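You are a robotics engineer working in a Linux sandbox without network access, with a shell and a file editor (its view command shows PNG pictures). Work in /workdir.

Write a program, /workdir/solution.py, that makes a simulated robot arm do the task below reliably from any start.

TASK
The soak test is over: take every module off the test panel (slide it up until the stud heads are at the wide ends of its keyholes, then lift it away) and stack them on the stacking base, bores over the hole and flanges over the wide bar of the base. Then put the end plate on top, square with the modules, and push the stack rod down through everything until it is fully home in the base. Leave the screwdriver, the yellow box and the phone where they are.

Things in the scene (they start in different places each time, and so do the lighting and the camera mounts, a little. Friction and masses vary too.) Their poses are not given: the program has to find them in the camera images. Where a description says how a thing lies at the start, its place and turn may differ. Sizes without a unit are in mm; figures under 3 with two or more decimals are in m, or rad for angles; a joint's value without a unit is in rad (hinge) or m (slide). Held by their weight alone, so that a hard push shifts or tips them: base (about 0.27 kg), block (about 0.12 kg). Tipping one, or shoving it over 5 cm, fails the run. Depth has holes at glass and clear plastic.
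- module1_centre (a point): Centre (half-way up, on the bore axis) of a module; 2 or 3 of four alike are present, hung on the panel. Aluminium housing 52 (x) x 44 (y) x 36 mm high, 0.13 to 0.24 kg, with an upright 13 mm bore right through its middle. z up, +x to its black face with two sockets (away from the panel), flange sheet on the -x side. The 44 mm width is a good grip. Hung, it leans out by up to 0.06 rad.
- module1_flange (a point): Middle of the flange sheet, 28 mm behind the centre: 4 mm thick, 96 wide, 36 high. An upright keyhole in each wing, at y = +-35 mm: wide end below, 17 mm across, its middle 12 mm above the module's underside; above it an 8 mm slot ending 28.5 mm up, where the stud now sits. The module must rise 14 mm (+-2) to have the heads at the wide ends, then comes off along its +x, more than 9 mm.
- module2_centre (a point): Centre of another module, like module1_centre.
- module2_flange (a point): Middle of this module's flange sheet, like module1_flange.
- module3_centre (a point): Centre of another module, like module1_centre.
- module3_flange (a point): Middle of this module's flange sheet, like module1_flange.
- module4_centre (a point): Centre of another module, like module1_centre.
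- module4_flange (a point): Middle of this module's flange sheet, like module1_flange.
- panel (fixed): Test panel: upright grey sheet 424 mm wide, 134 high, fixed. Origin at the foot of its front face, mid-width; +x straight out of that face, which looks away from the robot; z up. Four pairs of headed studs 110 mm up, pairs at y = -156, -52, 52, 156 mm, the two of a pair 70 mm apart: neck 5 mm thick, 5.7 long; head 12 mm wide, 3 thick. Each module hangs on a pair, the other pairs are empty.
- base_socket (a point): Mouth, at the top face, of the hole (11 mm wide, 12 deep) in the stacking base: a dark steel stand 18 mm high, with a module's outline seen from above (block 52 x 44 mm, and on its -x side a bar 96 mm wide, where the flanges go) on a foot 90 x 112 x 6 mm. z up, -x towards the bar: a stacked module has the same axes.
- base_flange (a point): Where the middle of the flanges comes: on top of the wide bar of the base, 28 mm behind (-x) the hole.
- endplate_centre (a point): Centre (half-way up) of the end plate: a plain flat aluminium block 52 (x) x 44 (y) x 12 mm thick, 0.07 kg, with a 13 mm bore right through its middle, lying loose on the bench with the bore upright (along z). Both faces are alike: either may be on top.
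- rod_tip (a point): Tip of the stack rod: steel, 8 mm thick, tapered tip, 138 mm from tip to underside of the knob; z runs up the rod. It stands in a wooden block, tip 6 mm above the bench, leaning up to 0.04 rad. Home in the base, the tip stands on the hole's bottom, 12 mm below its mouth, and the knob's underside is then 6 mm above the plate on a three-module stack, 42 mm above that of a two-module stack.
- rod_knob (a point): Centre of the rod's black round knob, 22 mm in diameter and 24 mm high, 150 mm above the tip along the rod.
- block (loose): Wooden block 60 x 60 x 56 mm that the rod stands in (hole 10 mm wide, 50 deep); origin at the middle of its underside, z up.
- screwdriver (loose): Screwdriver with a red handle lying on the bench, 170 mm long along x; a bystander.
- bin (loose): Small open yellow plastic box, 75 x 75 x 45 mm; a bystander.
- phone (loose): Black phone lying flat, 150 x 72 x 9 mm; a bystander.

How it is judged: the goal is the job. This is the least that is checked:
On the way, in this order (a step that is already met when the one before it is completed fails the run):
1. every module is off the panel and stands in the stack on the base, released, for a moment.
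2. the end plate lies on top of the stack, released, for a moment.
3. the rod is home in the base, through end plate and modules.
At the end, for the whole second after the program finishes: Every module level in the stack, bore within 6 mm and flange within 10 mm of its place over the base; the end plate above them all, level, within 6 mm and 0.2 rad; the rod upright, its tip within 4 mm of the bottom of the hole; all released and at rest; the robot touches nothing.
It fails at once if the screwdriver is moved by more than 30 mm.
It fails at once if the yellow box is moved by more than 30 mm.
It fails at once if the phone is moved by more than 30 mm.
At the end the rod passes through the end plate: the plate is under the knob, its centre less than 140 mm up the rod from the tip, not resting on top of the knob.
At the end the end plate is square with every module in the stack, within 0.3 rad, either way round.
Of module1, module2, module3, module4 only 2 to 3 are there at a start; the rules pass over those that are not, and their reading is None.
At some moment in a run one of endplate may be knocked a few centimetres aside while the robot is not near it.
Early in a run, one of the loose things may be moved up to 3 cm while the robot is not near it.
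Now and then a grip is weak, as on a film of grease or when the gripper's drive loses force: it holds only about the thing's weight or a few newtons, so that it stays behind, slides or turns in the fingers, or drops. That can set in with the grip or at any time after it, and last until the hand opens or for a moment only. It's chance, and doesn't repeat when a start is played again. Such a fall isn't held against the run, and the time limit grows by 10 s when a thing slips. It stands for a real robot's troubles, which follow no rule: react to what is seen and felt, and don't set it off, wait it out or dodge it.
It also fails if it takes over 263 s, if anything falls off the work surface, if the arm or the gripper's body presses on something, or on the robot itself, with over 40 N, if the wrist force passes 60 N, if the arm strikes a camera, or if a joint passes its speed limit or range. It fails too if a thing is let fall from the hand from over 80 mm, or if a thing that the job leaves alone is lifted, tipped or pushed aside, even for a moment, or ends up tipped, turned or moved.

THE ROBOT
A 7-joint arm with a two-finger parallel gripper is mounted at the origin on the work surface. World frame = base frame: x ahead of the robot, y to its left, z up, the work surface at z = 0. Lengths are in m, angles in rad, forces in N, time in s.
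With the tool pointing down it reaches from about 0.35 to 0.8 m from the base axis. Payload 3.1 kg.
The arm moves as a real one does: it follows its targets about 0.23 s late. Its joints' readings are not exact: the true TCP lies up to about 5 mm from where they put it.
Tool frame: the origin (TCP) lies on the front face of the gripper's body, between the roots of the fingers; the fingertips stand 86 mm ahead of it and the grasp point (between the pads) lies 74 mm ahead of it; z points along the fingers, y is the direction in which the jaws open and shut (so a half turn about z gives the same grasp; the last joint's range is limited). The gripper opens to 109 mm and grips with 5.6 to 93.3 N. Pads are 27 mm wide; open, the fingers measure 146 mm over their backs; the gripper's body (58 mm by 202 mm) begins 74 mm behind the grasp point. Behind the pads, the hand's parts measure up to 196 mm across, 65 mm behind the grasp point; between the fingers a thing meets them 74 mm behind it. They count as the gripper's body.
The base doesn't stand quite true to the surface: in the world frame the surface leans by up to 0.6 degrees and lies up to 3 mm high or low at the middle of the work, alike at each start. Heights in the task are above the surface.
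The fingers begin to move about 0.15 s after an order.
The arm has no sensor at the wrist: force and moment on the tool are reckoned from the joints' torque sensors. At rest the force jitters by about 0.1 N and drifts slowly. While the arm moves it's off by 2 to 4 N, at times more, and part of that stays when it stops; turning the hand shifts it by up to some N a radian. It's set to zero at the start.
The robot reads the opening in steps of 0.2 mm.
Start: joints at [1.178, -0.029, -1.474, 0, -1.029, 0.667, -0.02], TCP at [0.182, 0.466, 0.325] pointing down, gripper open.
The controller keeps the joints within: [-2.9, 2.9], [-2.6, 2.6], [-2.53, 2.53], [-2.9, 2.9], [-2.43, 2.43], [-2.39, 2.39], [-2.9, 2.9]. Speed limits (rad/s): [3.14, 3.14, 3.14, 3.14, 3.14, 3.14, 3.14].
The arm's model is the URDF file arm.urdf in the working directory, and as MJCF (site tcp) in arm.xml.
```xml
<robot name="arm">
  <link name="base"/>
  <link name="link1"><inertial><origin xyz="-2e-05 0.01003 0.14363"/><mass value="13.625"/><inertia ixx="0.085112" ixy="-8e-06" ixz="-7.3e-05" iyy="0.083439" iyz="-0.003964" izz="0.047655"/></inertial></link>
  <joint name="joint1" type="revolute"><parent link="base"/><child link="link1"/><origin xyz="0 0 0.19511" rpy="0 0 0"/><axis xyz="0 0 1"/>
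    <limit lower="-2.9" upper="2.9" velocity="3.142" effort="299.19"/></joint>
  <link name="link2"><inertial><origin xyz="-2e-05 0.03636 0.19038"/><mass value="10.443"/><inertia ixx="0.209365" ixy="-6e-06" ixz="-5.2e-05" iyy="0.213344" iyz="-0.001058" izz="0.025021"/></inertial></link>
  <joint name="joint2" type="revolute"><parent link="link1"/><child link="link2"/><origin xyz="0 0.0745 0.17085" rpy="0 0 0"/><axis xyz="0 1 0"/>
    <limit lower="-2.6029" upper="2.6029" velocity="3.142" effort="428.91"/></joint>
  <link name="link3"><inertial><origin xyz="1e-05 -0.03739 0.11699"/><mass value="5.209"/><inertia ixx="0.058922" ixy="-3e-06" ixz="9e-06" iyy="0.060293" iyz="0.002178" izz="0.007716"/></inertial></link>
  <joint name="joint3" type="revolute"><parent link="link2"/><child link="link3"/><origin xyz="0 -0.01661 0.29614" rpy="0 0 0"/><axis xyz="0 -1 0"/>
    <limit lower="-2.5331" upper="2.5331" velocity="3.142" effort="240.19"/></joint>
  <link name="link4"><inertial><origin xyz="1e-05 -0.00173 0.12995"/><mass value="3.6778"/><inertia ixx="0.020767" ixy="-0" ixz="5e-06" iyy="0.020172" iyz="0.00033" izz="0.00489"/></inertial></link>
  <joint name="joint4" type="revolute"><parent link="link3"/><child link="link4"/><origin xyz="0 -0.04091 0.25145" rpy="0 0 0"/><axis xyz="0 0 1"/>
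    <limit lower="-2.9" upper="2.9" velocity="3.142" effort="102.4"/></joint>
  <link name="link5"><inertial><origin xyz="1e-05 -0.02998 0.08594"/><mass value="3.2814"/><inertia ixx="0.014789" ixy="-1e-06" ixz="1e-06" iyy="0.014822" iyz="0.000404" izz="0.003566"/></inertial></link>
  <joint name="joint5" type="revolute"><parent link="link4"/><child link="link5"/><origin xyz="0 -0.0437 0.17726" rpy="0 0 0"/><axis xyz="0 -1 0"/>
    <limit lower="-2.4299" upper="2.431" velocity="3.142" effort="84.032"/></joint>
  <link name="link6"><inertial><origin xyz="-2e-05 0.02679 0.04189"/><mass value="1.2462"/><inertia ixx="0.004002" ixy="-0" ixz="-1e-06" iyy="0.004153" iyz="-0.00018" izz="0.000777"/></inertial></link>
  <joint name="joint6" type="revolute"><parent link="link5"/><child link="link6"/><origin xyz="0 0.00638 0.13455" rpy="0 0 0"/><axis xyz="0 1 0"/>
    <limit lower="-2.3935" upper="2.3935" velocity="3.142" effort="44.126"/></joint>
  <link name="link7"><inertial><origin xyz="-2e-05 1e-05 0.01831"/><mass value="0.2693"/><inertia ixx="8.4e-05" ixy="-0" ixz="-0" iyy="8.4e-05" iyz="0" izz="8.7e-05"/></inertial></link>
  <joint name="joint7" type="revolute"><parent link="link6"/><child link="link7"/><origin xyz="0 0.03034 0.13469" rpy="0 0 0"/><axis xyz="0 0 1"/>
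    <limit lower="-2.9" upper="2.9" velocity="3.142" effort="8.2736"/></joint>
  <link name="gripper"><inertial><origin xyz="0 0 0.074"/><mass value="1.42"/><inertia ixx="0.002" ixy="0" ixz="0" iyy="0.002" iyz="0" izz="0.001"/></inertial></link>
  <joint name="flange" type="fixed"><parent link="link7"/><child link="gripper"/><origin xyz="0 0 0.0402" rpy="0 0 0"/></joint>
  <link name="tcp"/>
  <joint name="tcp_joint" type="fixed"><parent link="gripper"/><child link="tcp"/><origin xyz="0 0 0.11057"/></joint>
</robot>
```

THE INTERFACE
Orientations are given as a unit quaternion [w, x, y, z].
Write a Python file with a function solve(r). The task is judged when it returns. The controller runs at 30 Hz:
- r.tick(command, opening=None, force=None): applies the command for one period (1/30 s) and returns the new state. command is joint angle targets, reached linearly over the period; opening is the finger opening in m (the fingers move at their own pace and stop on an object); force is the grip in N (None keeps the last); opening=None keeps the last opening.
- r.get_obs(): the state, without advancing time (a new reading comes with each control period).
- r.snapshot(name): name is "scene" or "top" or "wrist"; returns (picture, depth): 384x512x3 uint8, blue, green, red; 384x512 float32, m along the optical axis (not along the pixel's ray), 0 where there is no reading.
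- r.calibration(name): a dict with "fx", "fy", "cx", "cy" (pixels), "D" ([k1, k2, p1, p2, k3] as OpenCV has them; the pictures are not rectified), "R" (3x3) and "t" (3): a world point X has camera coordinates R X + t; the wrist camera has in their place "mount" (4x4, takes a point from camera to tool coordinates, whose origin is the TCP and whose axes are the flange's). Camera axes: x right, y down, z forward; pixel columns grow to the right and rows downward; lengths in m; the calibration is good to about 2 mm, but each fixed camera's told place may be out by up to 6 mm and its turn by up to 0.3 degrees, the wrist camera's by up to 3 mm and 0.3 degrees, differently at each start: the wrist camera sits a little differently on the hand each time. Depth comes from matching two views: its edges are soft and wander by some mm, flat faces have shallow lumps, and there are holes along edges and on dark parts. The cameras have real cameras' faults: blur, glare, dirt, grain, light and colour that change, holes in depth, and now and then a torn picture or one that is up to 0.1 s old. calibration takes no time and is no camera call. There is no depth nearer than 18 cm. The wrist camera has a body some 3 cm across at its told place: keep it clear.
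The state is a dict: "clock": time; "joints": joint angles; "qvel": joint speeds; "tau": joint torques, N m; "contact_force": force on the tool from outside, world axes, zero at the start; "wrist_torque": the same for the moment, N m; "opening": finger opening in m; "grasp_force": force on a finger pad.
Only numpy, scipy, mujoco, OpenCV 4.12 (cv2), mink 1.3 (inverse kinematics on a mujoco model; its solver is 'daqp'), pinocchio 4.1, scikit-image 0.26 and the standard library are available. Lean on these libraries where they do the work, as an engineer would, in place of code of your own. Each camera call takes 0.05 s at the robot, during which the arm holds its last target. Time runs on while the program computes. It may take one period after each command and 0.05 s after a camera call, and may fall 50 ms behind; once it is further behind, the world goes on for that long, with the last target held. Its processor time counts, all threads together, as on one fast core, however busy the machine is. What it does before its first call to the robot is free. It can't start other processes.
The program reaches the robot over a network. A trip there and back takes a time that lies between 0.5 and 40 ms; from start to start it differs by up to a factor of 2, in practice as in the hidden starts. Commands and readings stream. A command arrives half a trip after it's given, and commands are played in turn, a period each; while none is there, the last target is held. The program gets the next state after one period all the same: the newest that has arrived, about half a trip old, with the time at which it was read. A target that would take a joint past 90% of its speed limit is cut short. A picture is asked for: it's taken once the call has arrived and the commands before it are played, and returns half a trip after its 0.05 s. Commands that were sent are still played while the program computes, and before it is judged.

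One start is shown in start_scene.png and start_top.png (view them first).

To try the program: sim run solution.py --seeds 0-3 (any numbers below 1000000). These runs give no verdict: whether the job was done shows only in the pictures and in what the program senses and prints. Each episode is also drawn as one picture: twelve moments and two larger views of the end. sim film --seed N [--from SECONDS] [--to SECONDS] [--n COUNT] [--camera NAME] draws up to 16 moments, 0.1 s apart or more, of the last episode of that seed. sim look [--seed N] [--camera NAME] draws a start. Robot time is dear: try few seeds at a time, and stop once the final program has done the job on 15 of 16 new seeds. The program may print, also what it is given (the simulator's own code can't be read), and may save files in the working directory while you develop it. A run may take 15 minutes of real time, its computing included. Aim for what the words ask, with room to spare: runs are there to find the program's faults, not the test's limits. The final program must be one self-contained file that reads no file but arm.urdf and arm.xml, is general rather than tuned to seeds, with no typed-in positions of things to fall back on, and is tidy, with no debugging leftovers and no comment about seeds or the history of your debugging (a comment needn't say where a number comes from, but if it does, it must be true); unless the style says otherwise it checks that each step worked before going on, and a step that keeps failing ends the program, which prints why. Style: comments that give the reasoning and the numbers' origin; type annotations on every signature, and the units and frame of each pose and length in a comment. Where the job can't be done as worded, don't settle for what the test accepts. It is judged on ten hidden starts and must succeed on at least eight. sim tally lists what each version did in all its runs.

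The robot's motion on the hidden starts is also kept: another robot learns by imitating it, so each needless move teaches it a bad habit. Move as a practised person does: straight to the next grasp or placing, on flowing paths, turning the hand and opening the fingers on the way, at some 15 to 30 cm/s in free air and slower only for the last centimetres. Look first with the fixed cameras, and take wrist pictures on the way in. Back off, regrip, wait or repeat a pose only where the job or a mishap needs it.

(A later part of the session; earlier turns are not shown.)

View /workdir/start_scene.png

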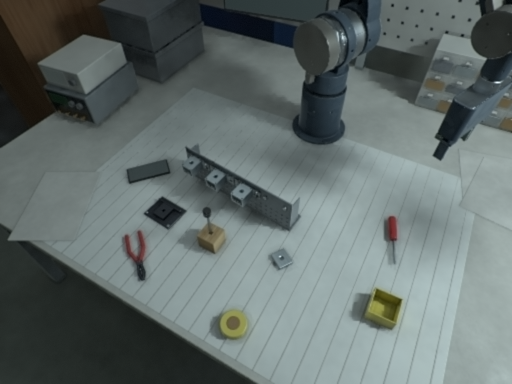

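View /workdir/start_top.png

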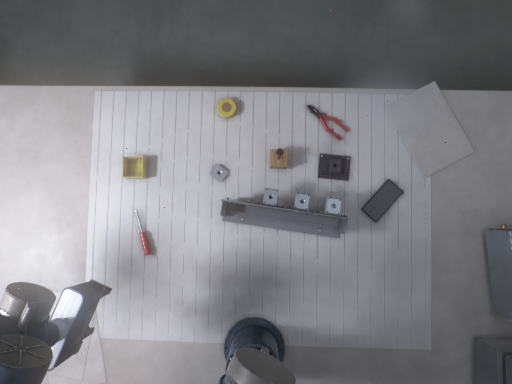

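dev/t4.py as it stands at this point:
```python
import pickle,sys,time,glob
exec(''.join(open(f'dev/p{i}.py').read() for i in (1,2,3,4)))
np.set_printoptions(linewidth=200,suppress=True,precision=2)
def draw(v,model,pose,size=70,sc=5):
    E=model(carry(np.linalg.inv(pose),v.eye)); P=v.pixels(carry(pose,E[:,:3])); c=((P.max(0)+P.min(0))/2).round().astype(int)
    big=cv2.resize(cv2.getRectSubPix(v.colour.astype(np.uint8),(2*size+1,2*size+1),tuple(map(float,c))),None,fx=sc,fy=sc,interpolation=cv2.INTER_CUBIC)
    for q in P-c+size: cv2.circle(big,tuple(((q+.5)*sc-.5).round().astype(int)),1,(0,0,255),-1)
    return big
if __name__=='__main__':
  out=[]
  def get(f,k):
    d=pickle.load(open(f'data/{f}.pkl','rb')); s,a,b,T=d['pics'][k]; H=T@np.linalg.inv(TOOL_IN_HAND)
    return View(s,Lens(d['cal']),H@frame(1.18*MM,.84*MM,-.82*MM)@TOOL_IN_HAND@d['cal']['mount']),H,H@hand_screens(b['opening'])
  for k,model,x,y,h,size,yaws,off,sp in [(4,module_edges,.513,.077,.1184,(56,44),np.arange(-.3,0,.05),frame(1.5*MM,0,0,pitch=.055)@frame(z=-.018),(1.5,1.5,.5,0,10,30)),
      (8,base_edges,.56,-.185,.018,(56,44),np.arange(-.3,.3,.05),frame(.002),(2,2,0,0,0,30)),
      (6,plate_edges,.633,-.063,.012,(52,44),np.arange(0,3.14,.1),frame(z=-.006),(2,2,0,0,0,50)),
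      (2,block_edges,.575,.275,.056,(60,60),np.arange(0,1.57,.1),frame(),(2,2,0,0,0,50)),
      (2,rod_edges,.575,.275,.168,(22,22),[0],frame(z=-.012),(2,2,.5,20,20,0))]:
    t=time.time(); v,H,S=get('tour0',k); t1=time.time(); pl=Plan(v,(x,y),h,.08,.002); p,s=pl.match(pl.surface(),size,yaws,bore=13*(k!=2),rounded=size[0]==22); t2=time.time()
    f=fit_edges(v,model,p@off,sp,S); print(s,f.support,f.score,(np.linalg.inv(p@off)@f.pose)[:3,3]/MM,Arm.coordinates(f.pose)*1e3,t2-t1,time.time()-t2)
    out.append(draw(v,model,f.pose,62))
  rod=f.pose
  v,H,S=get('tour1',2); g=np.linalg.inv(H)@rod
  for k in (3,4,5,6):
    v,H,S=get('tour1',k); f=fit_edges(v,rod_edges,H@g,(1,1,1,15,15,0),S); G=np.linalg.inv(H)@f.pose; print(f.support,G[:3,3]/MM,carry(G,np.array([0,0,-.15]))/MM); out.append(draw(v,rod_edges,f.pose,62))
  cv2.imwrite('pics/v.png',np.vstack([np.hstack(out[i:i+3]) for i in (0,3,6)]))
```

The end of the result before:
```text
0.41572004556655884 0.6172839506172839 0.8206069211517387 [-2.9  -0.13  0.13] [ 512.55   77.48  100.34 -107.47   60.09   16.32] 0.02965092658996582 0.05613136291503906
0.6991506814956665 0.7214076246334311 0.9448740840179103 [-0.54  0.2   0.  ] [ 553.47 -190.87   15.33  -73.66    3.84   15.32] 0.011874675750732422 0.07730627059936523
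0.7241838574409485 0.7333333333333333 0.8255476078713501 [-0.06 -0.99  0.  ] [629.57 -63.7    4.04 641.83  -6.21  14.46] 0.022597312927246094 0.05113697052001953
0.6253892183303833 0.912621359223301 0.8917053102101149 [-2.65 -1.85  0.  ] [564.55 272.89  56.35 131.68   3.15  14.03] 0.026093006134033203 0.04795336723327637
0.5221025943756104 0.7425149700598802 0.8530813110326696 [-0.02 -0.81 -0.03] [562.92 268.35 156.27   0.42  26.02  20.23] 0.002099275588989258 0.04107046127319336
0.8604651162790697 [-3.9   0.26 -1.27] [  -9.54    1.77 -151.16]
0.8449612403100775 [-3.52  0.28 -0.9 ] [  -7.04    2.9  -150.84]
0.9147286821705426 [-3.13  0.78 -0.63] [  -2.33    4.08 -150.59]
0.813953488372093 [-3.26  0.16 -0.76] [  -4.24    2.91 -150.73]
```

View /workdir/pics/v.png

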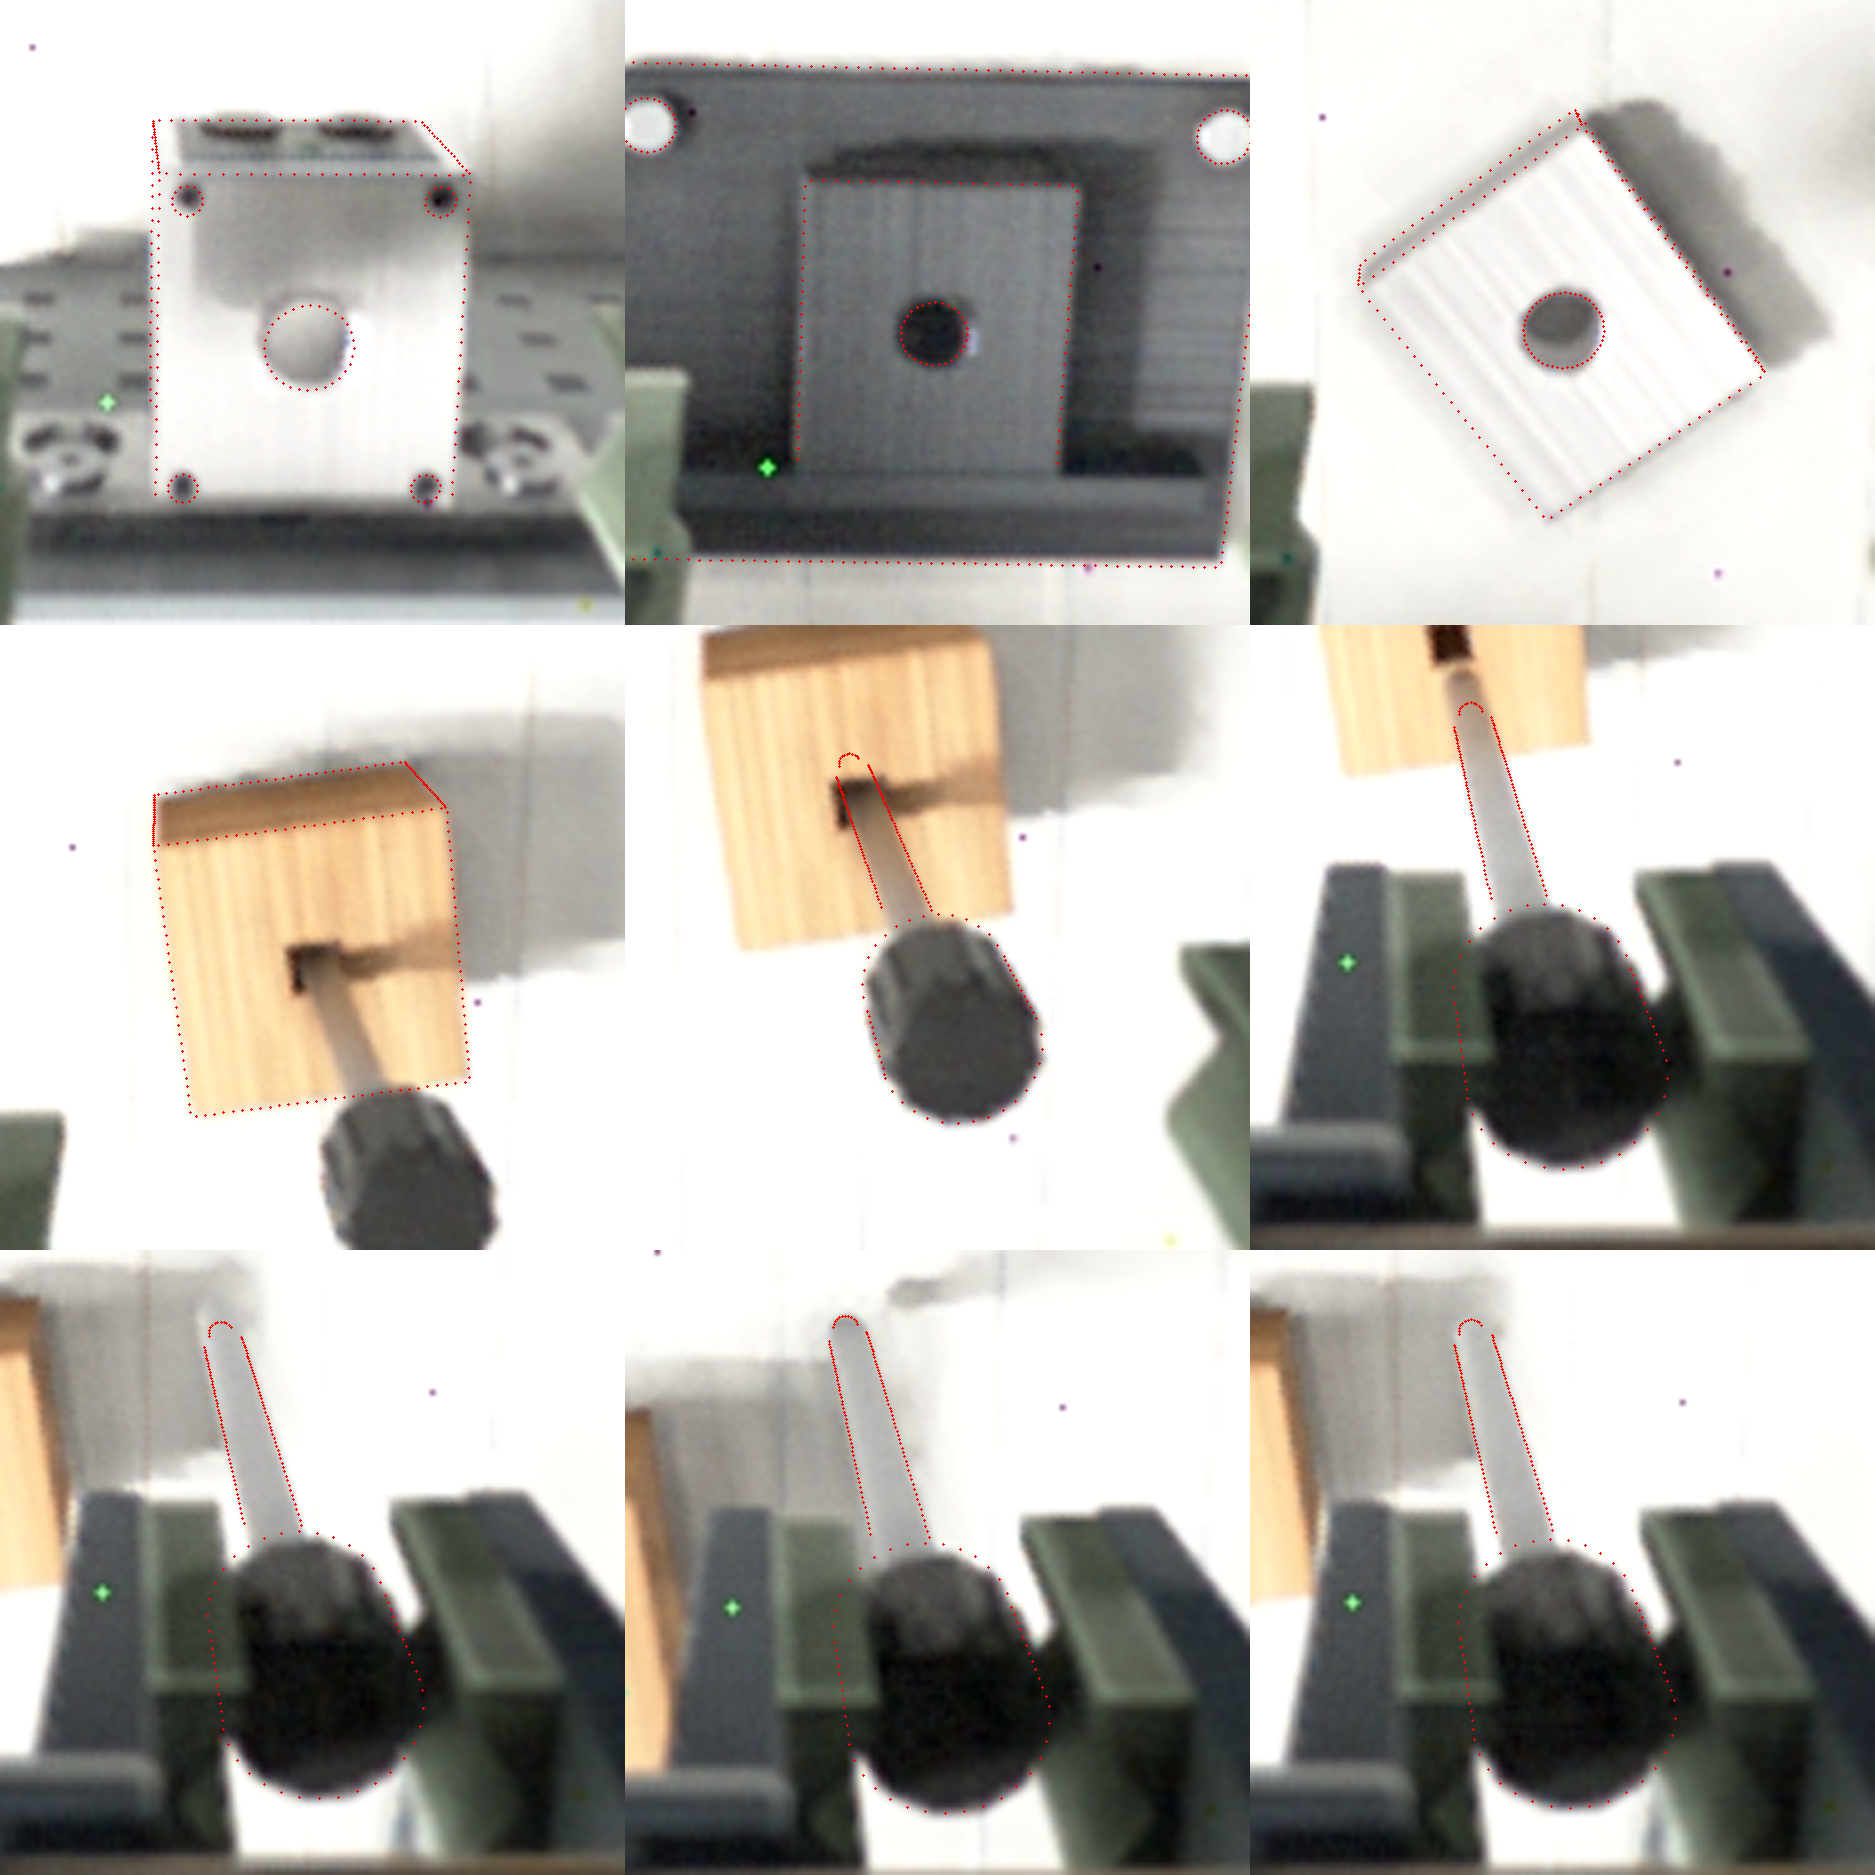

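```bash
cd /workdir; cat > dev/t5.py <<'E'
__name__='x'; exec(open('dev/t4.py').read())
def get(f,k):
    d=pickle.load(open(f'data/{f}.pkl','rb')); s,a,b,T=d['pics'][k]; H=T@np.linalg.inv(TOOL_IN_HAND)
    return View(s,Lens(d['cal']),H@frame(1.18*MM,.84*MM,-.82*MM)@TOOL_IN_HAND@d['cal']['mount']),H,H@hand_screens(b['opening'])
out=[]
for k in (3,4,5,6,19):
    v,H,S=get('tour1',k); P=carry(np.linalg.inv(H),v.points(1))/MM
    P=P[(abs(P[:,0])<20)&(abs(P[:,1])<20)&(P[:,2]>-160)]
    im=np.zeros((720,340,3),np.uint8)
    for p in P: cv2.circle(im,(int(85+p[0]*4),int(60-p[2]*4)),1,(0,255,0),-1); cv2.circle(im,(int(255+p[1]*4),int(60-p[2]*4)),1,(0,255,255),-1)
    for x in (85,255): cv2.line(im,(x,0),(x,719),(90,90,90))
    out.append(im)
cv2.imwrite('pics/v.png',np.hstack(out))
E
python3 dev/t5.py; sim film --seed 0 --from 9.5 --to 11.5 --n 2 --camera wrist
```

View /workdir/pics/v.png

```text
picture: /workdir/pics/part_0_0.png
Traceback (most recent call last):
  File "/workdir/dev/t5.py", line 1, in <module>
    __name__='x'; exec(open('dev/t4.py').read())
                  ~~~~^^^^^^^^^^^^^^^^^^^^^^^^^^
  File "<string>", line 2, in <module>
  File "<string>", line 386, in <module>
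AttributeError: 'NoneType' object has no attribute '__dict__'. Did you mean: '__dir__'?
```

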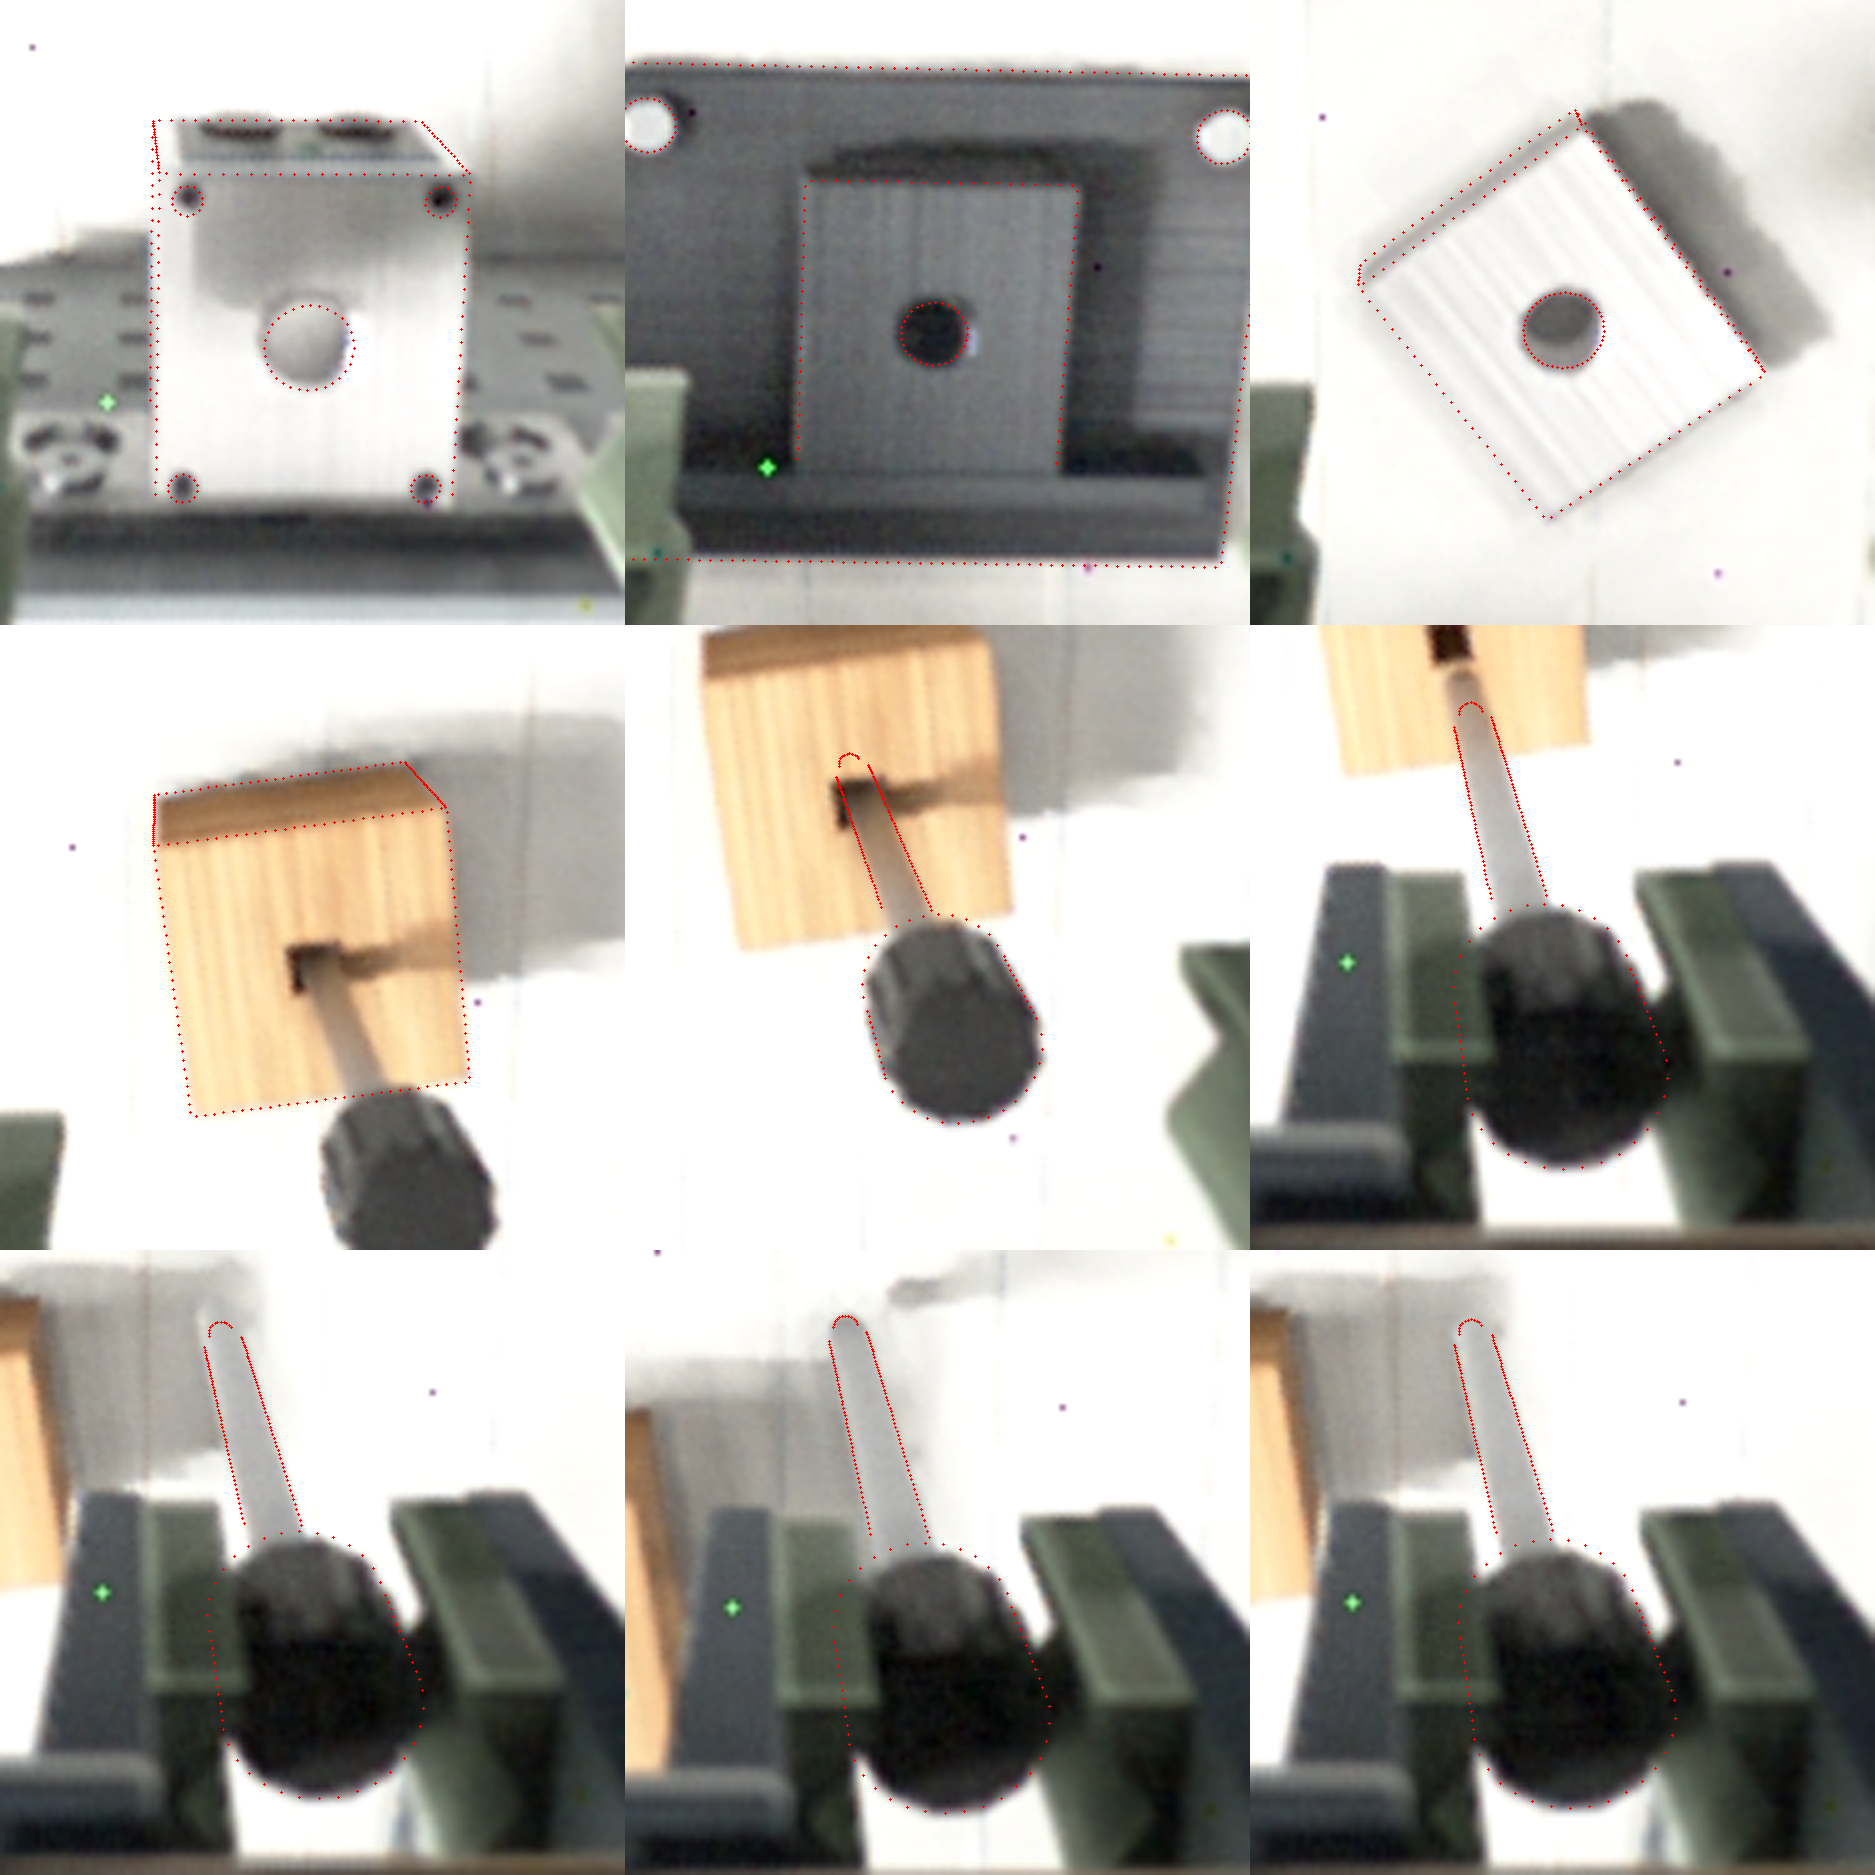

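```bash
cd /workdir; sed -i '1,2d' dev/p1.py; head -3 dev/p1.py; python3 dev/t5.py && echo ok
```

View /workdir/pics/v.png

```text
from collections import deque
from collections.abc import Callable, Sequence
from dataclasses import dataclass
ok
```

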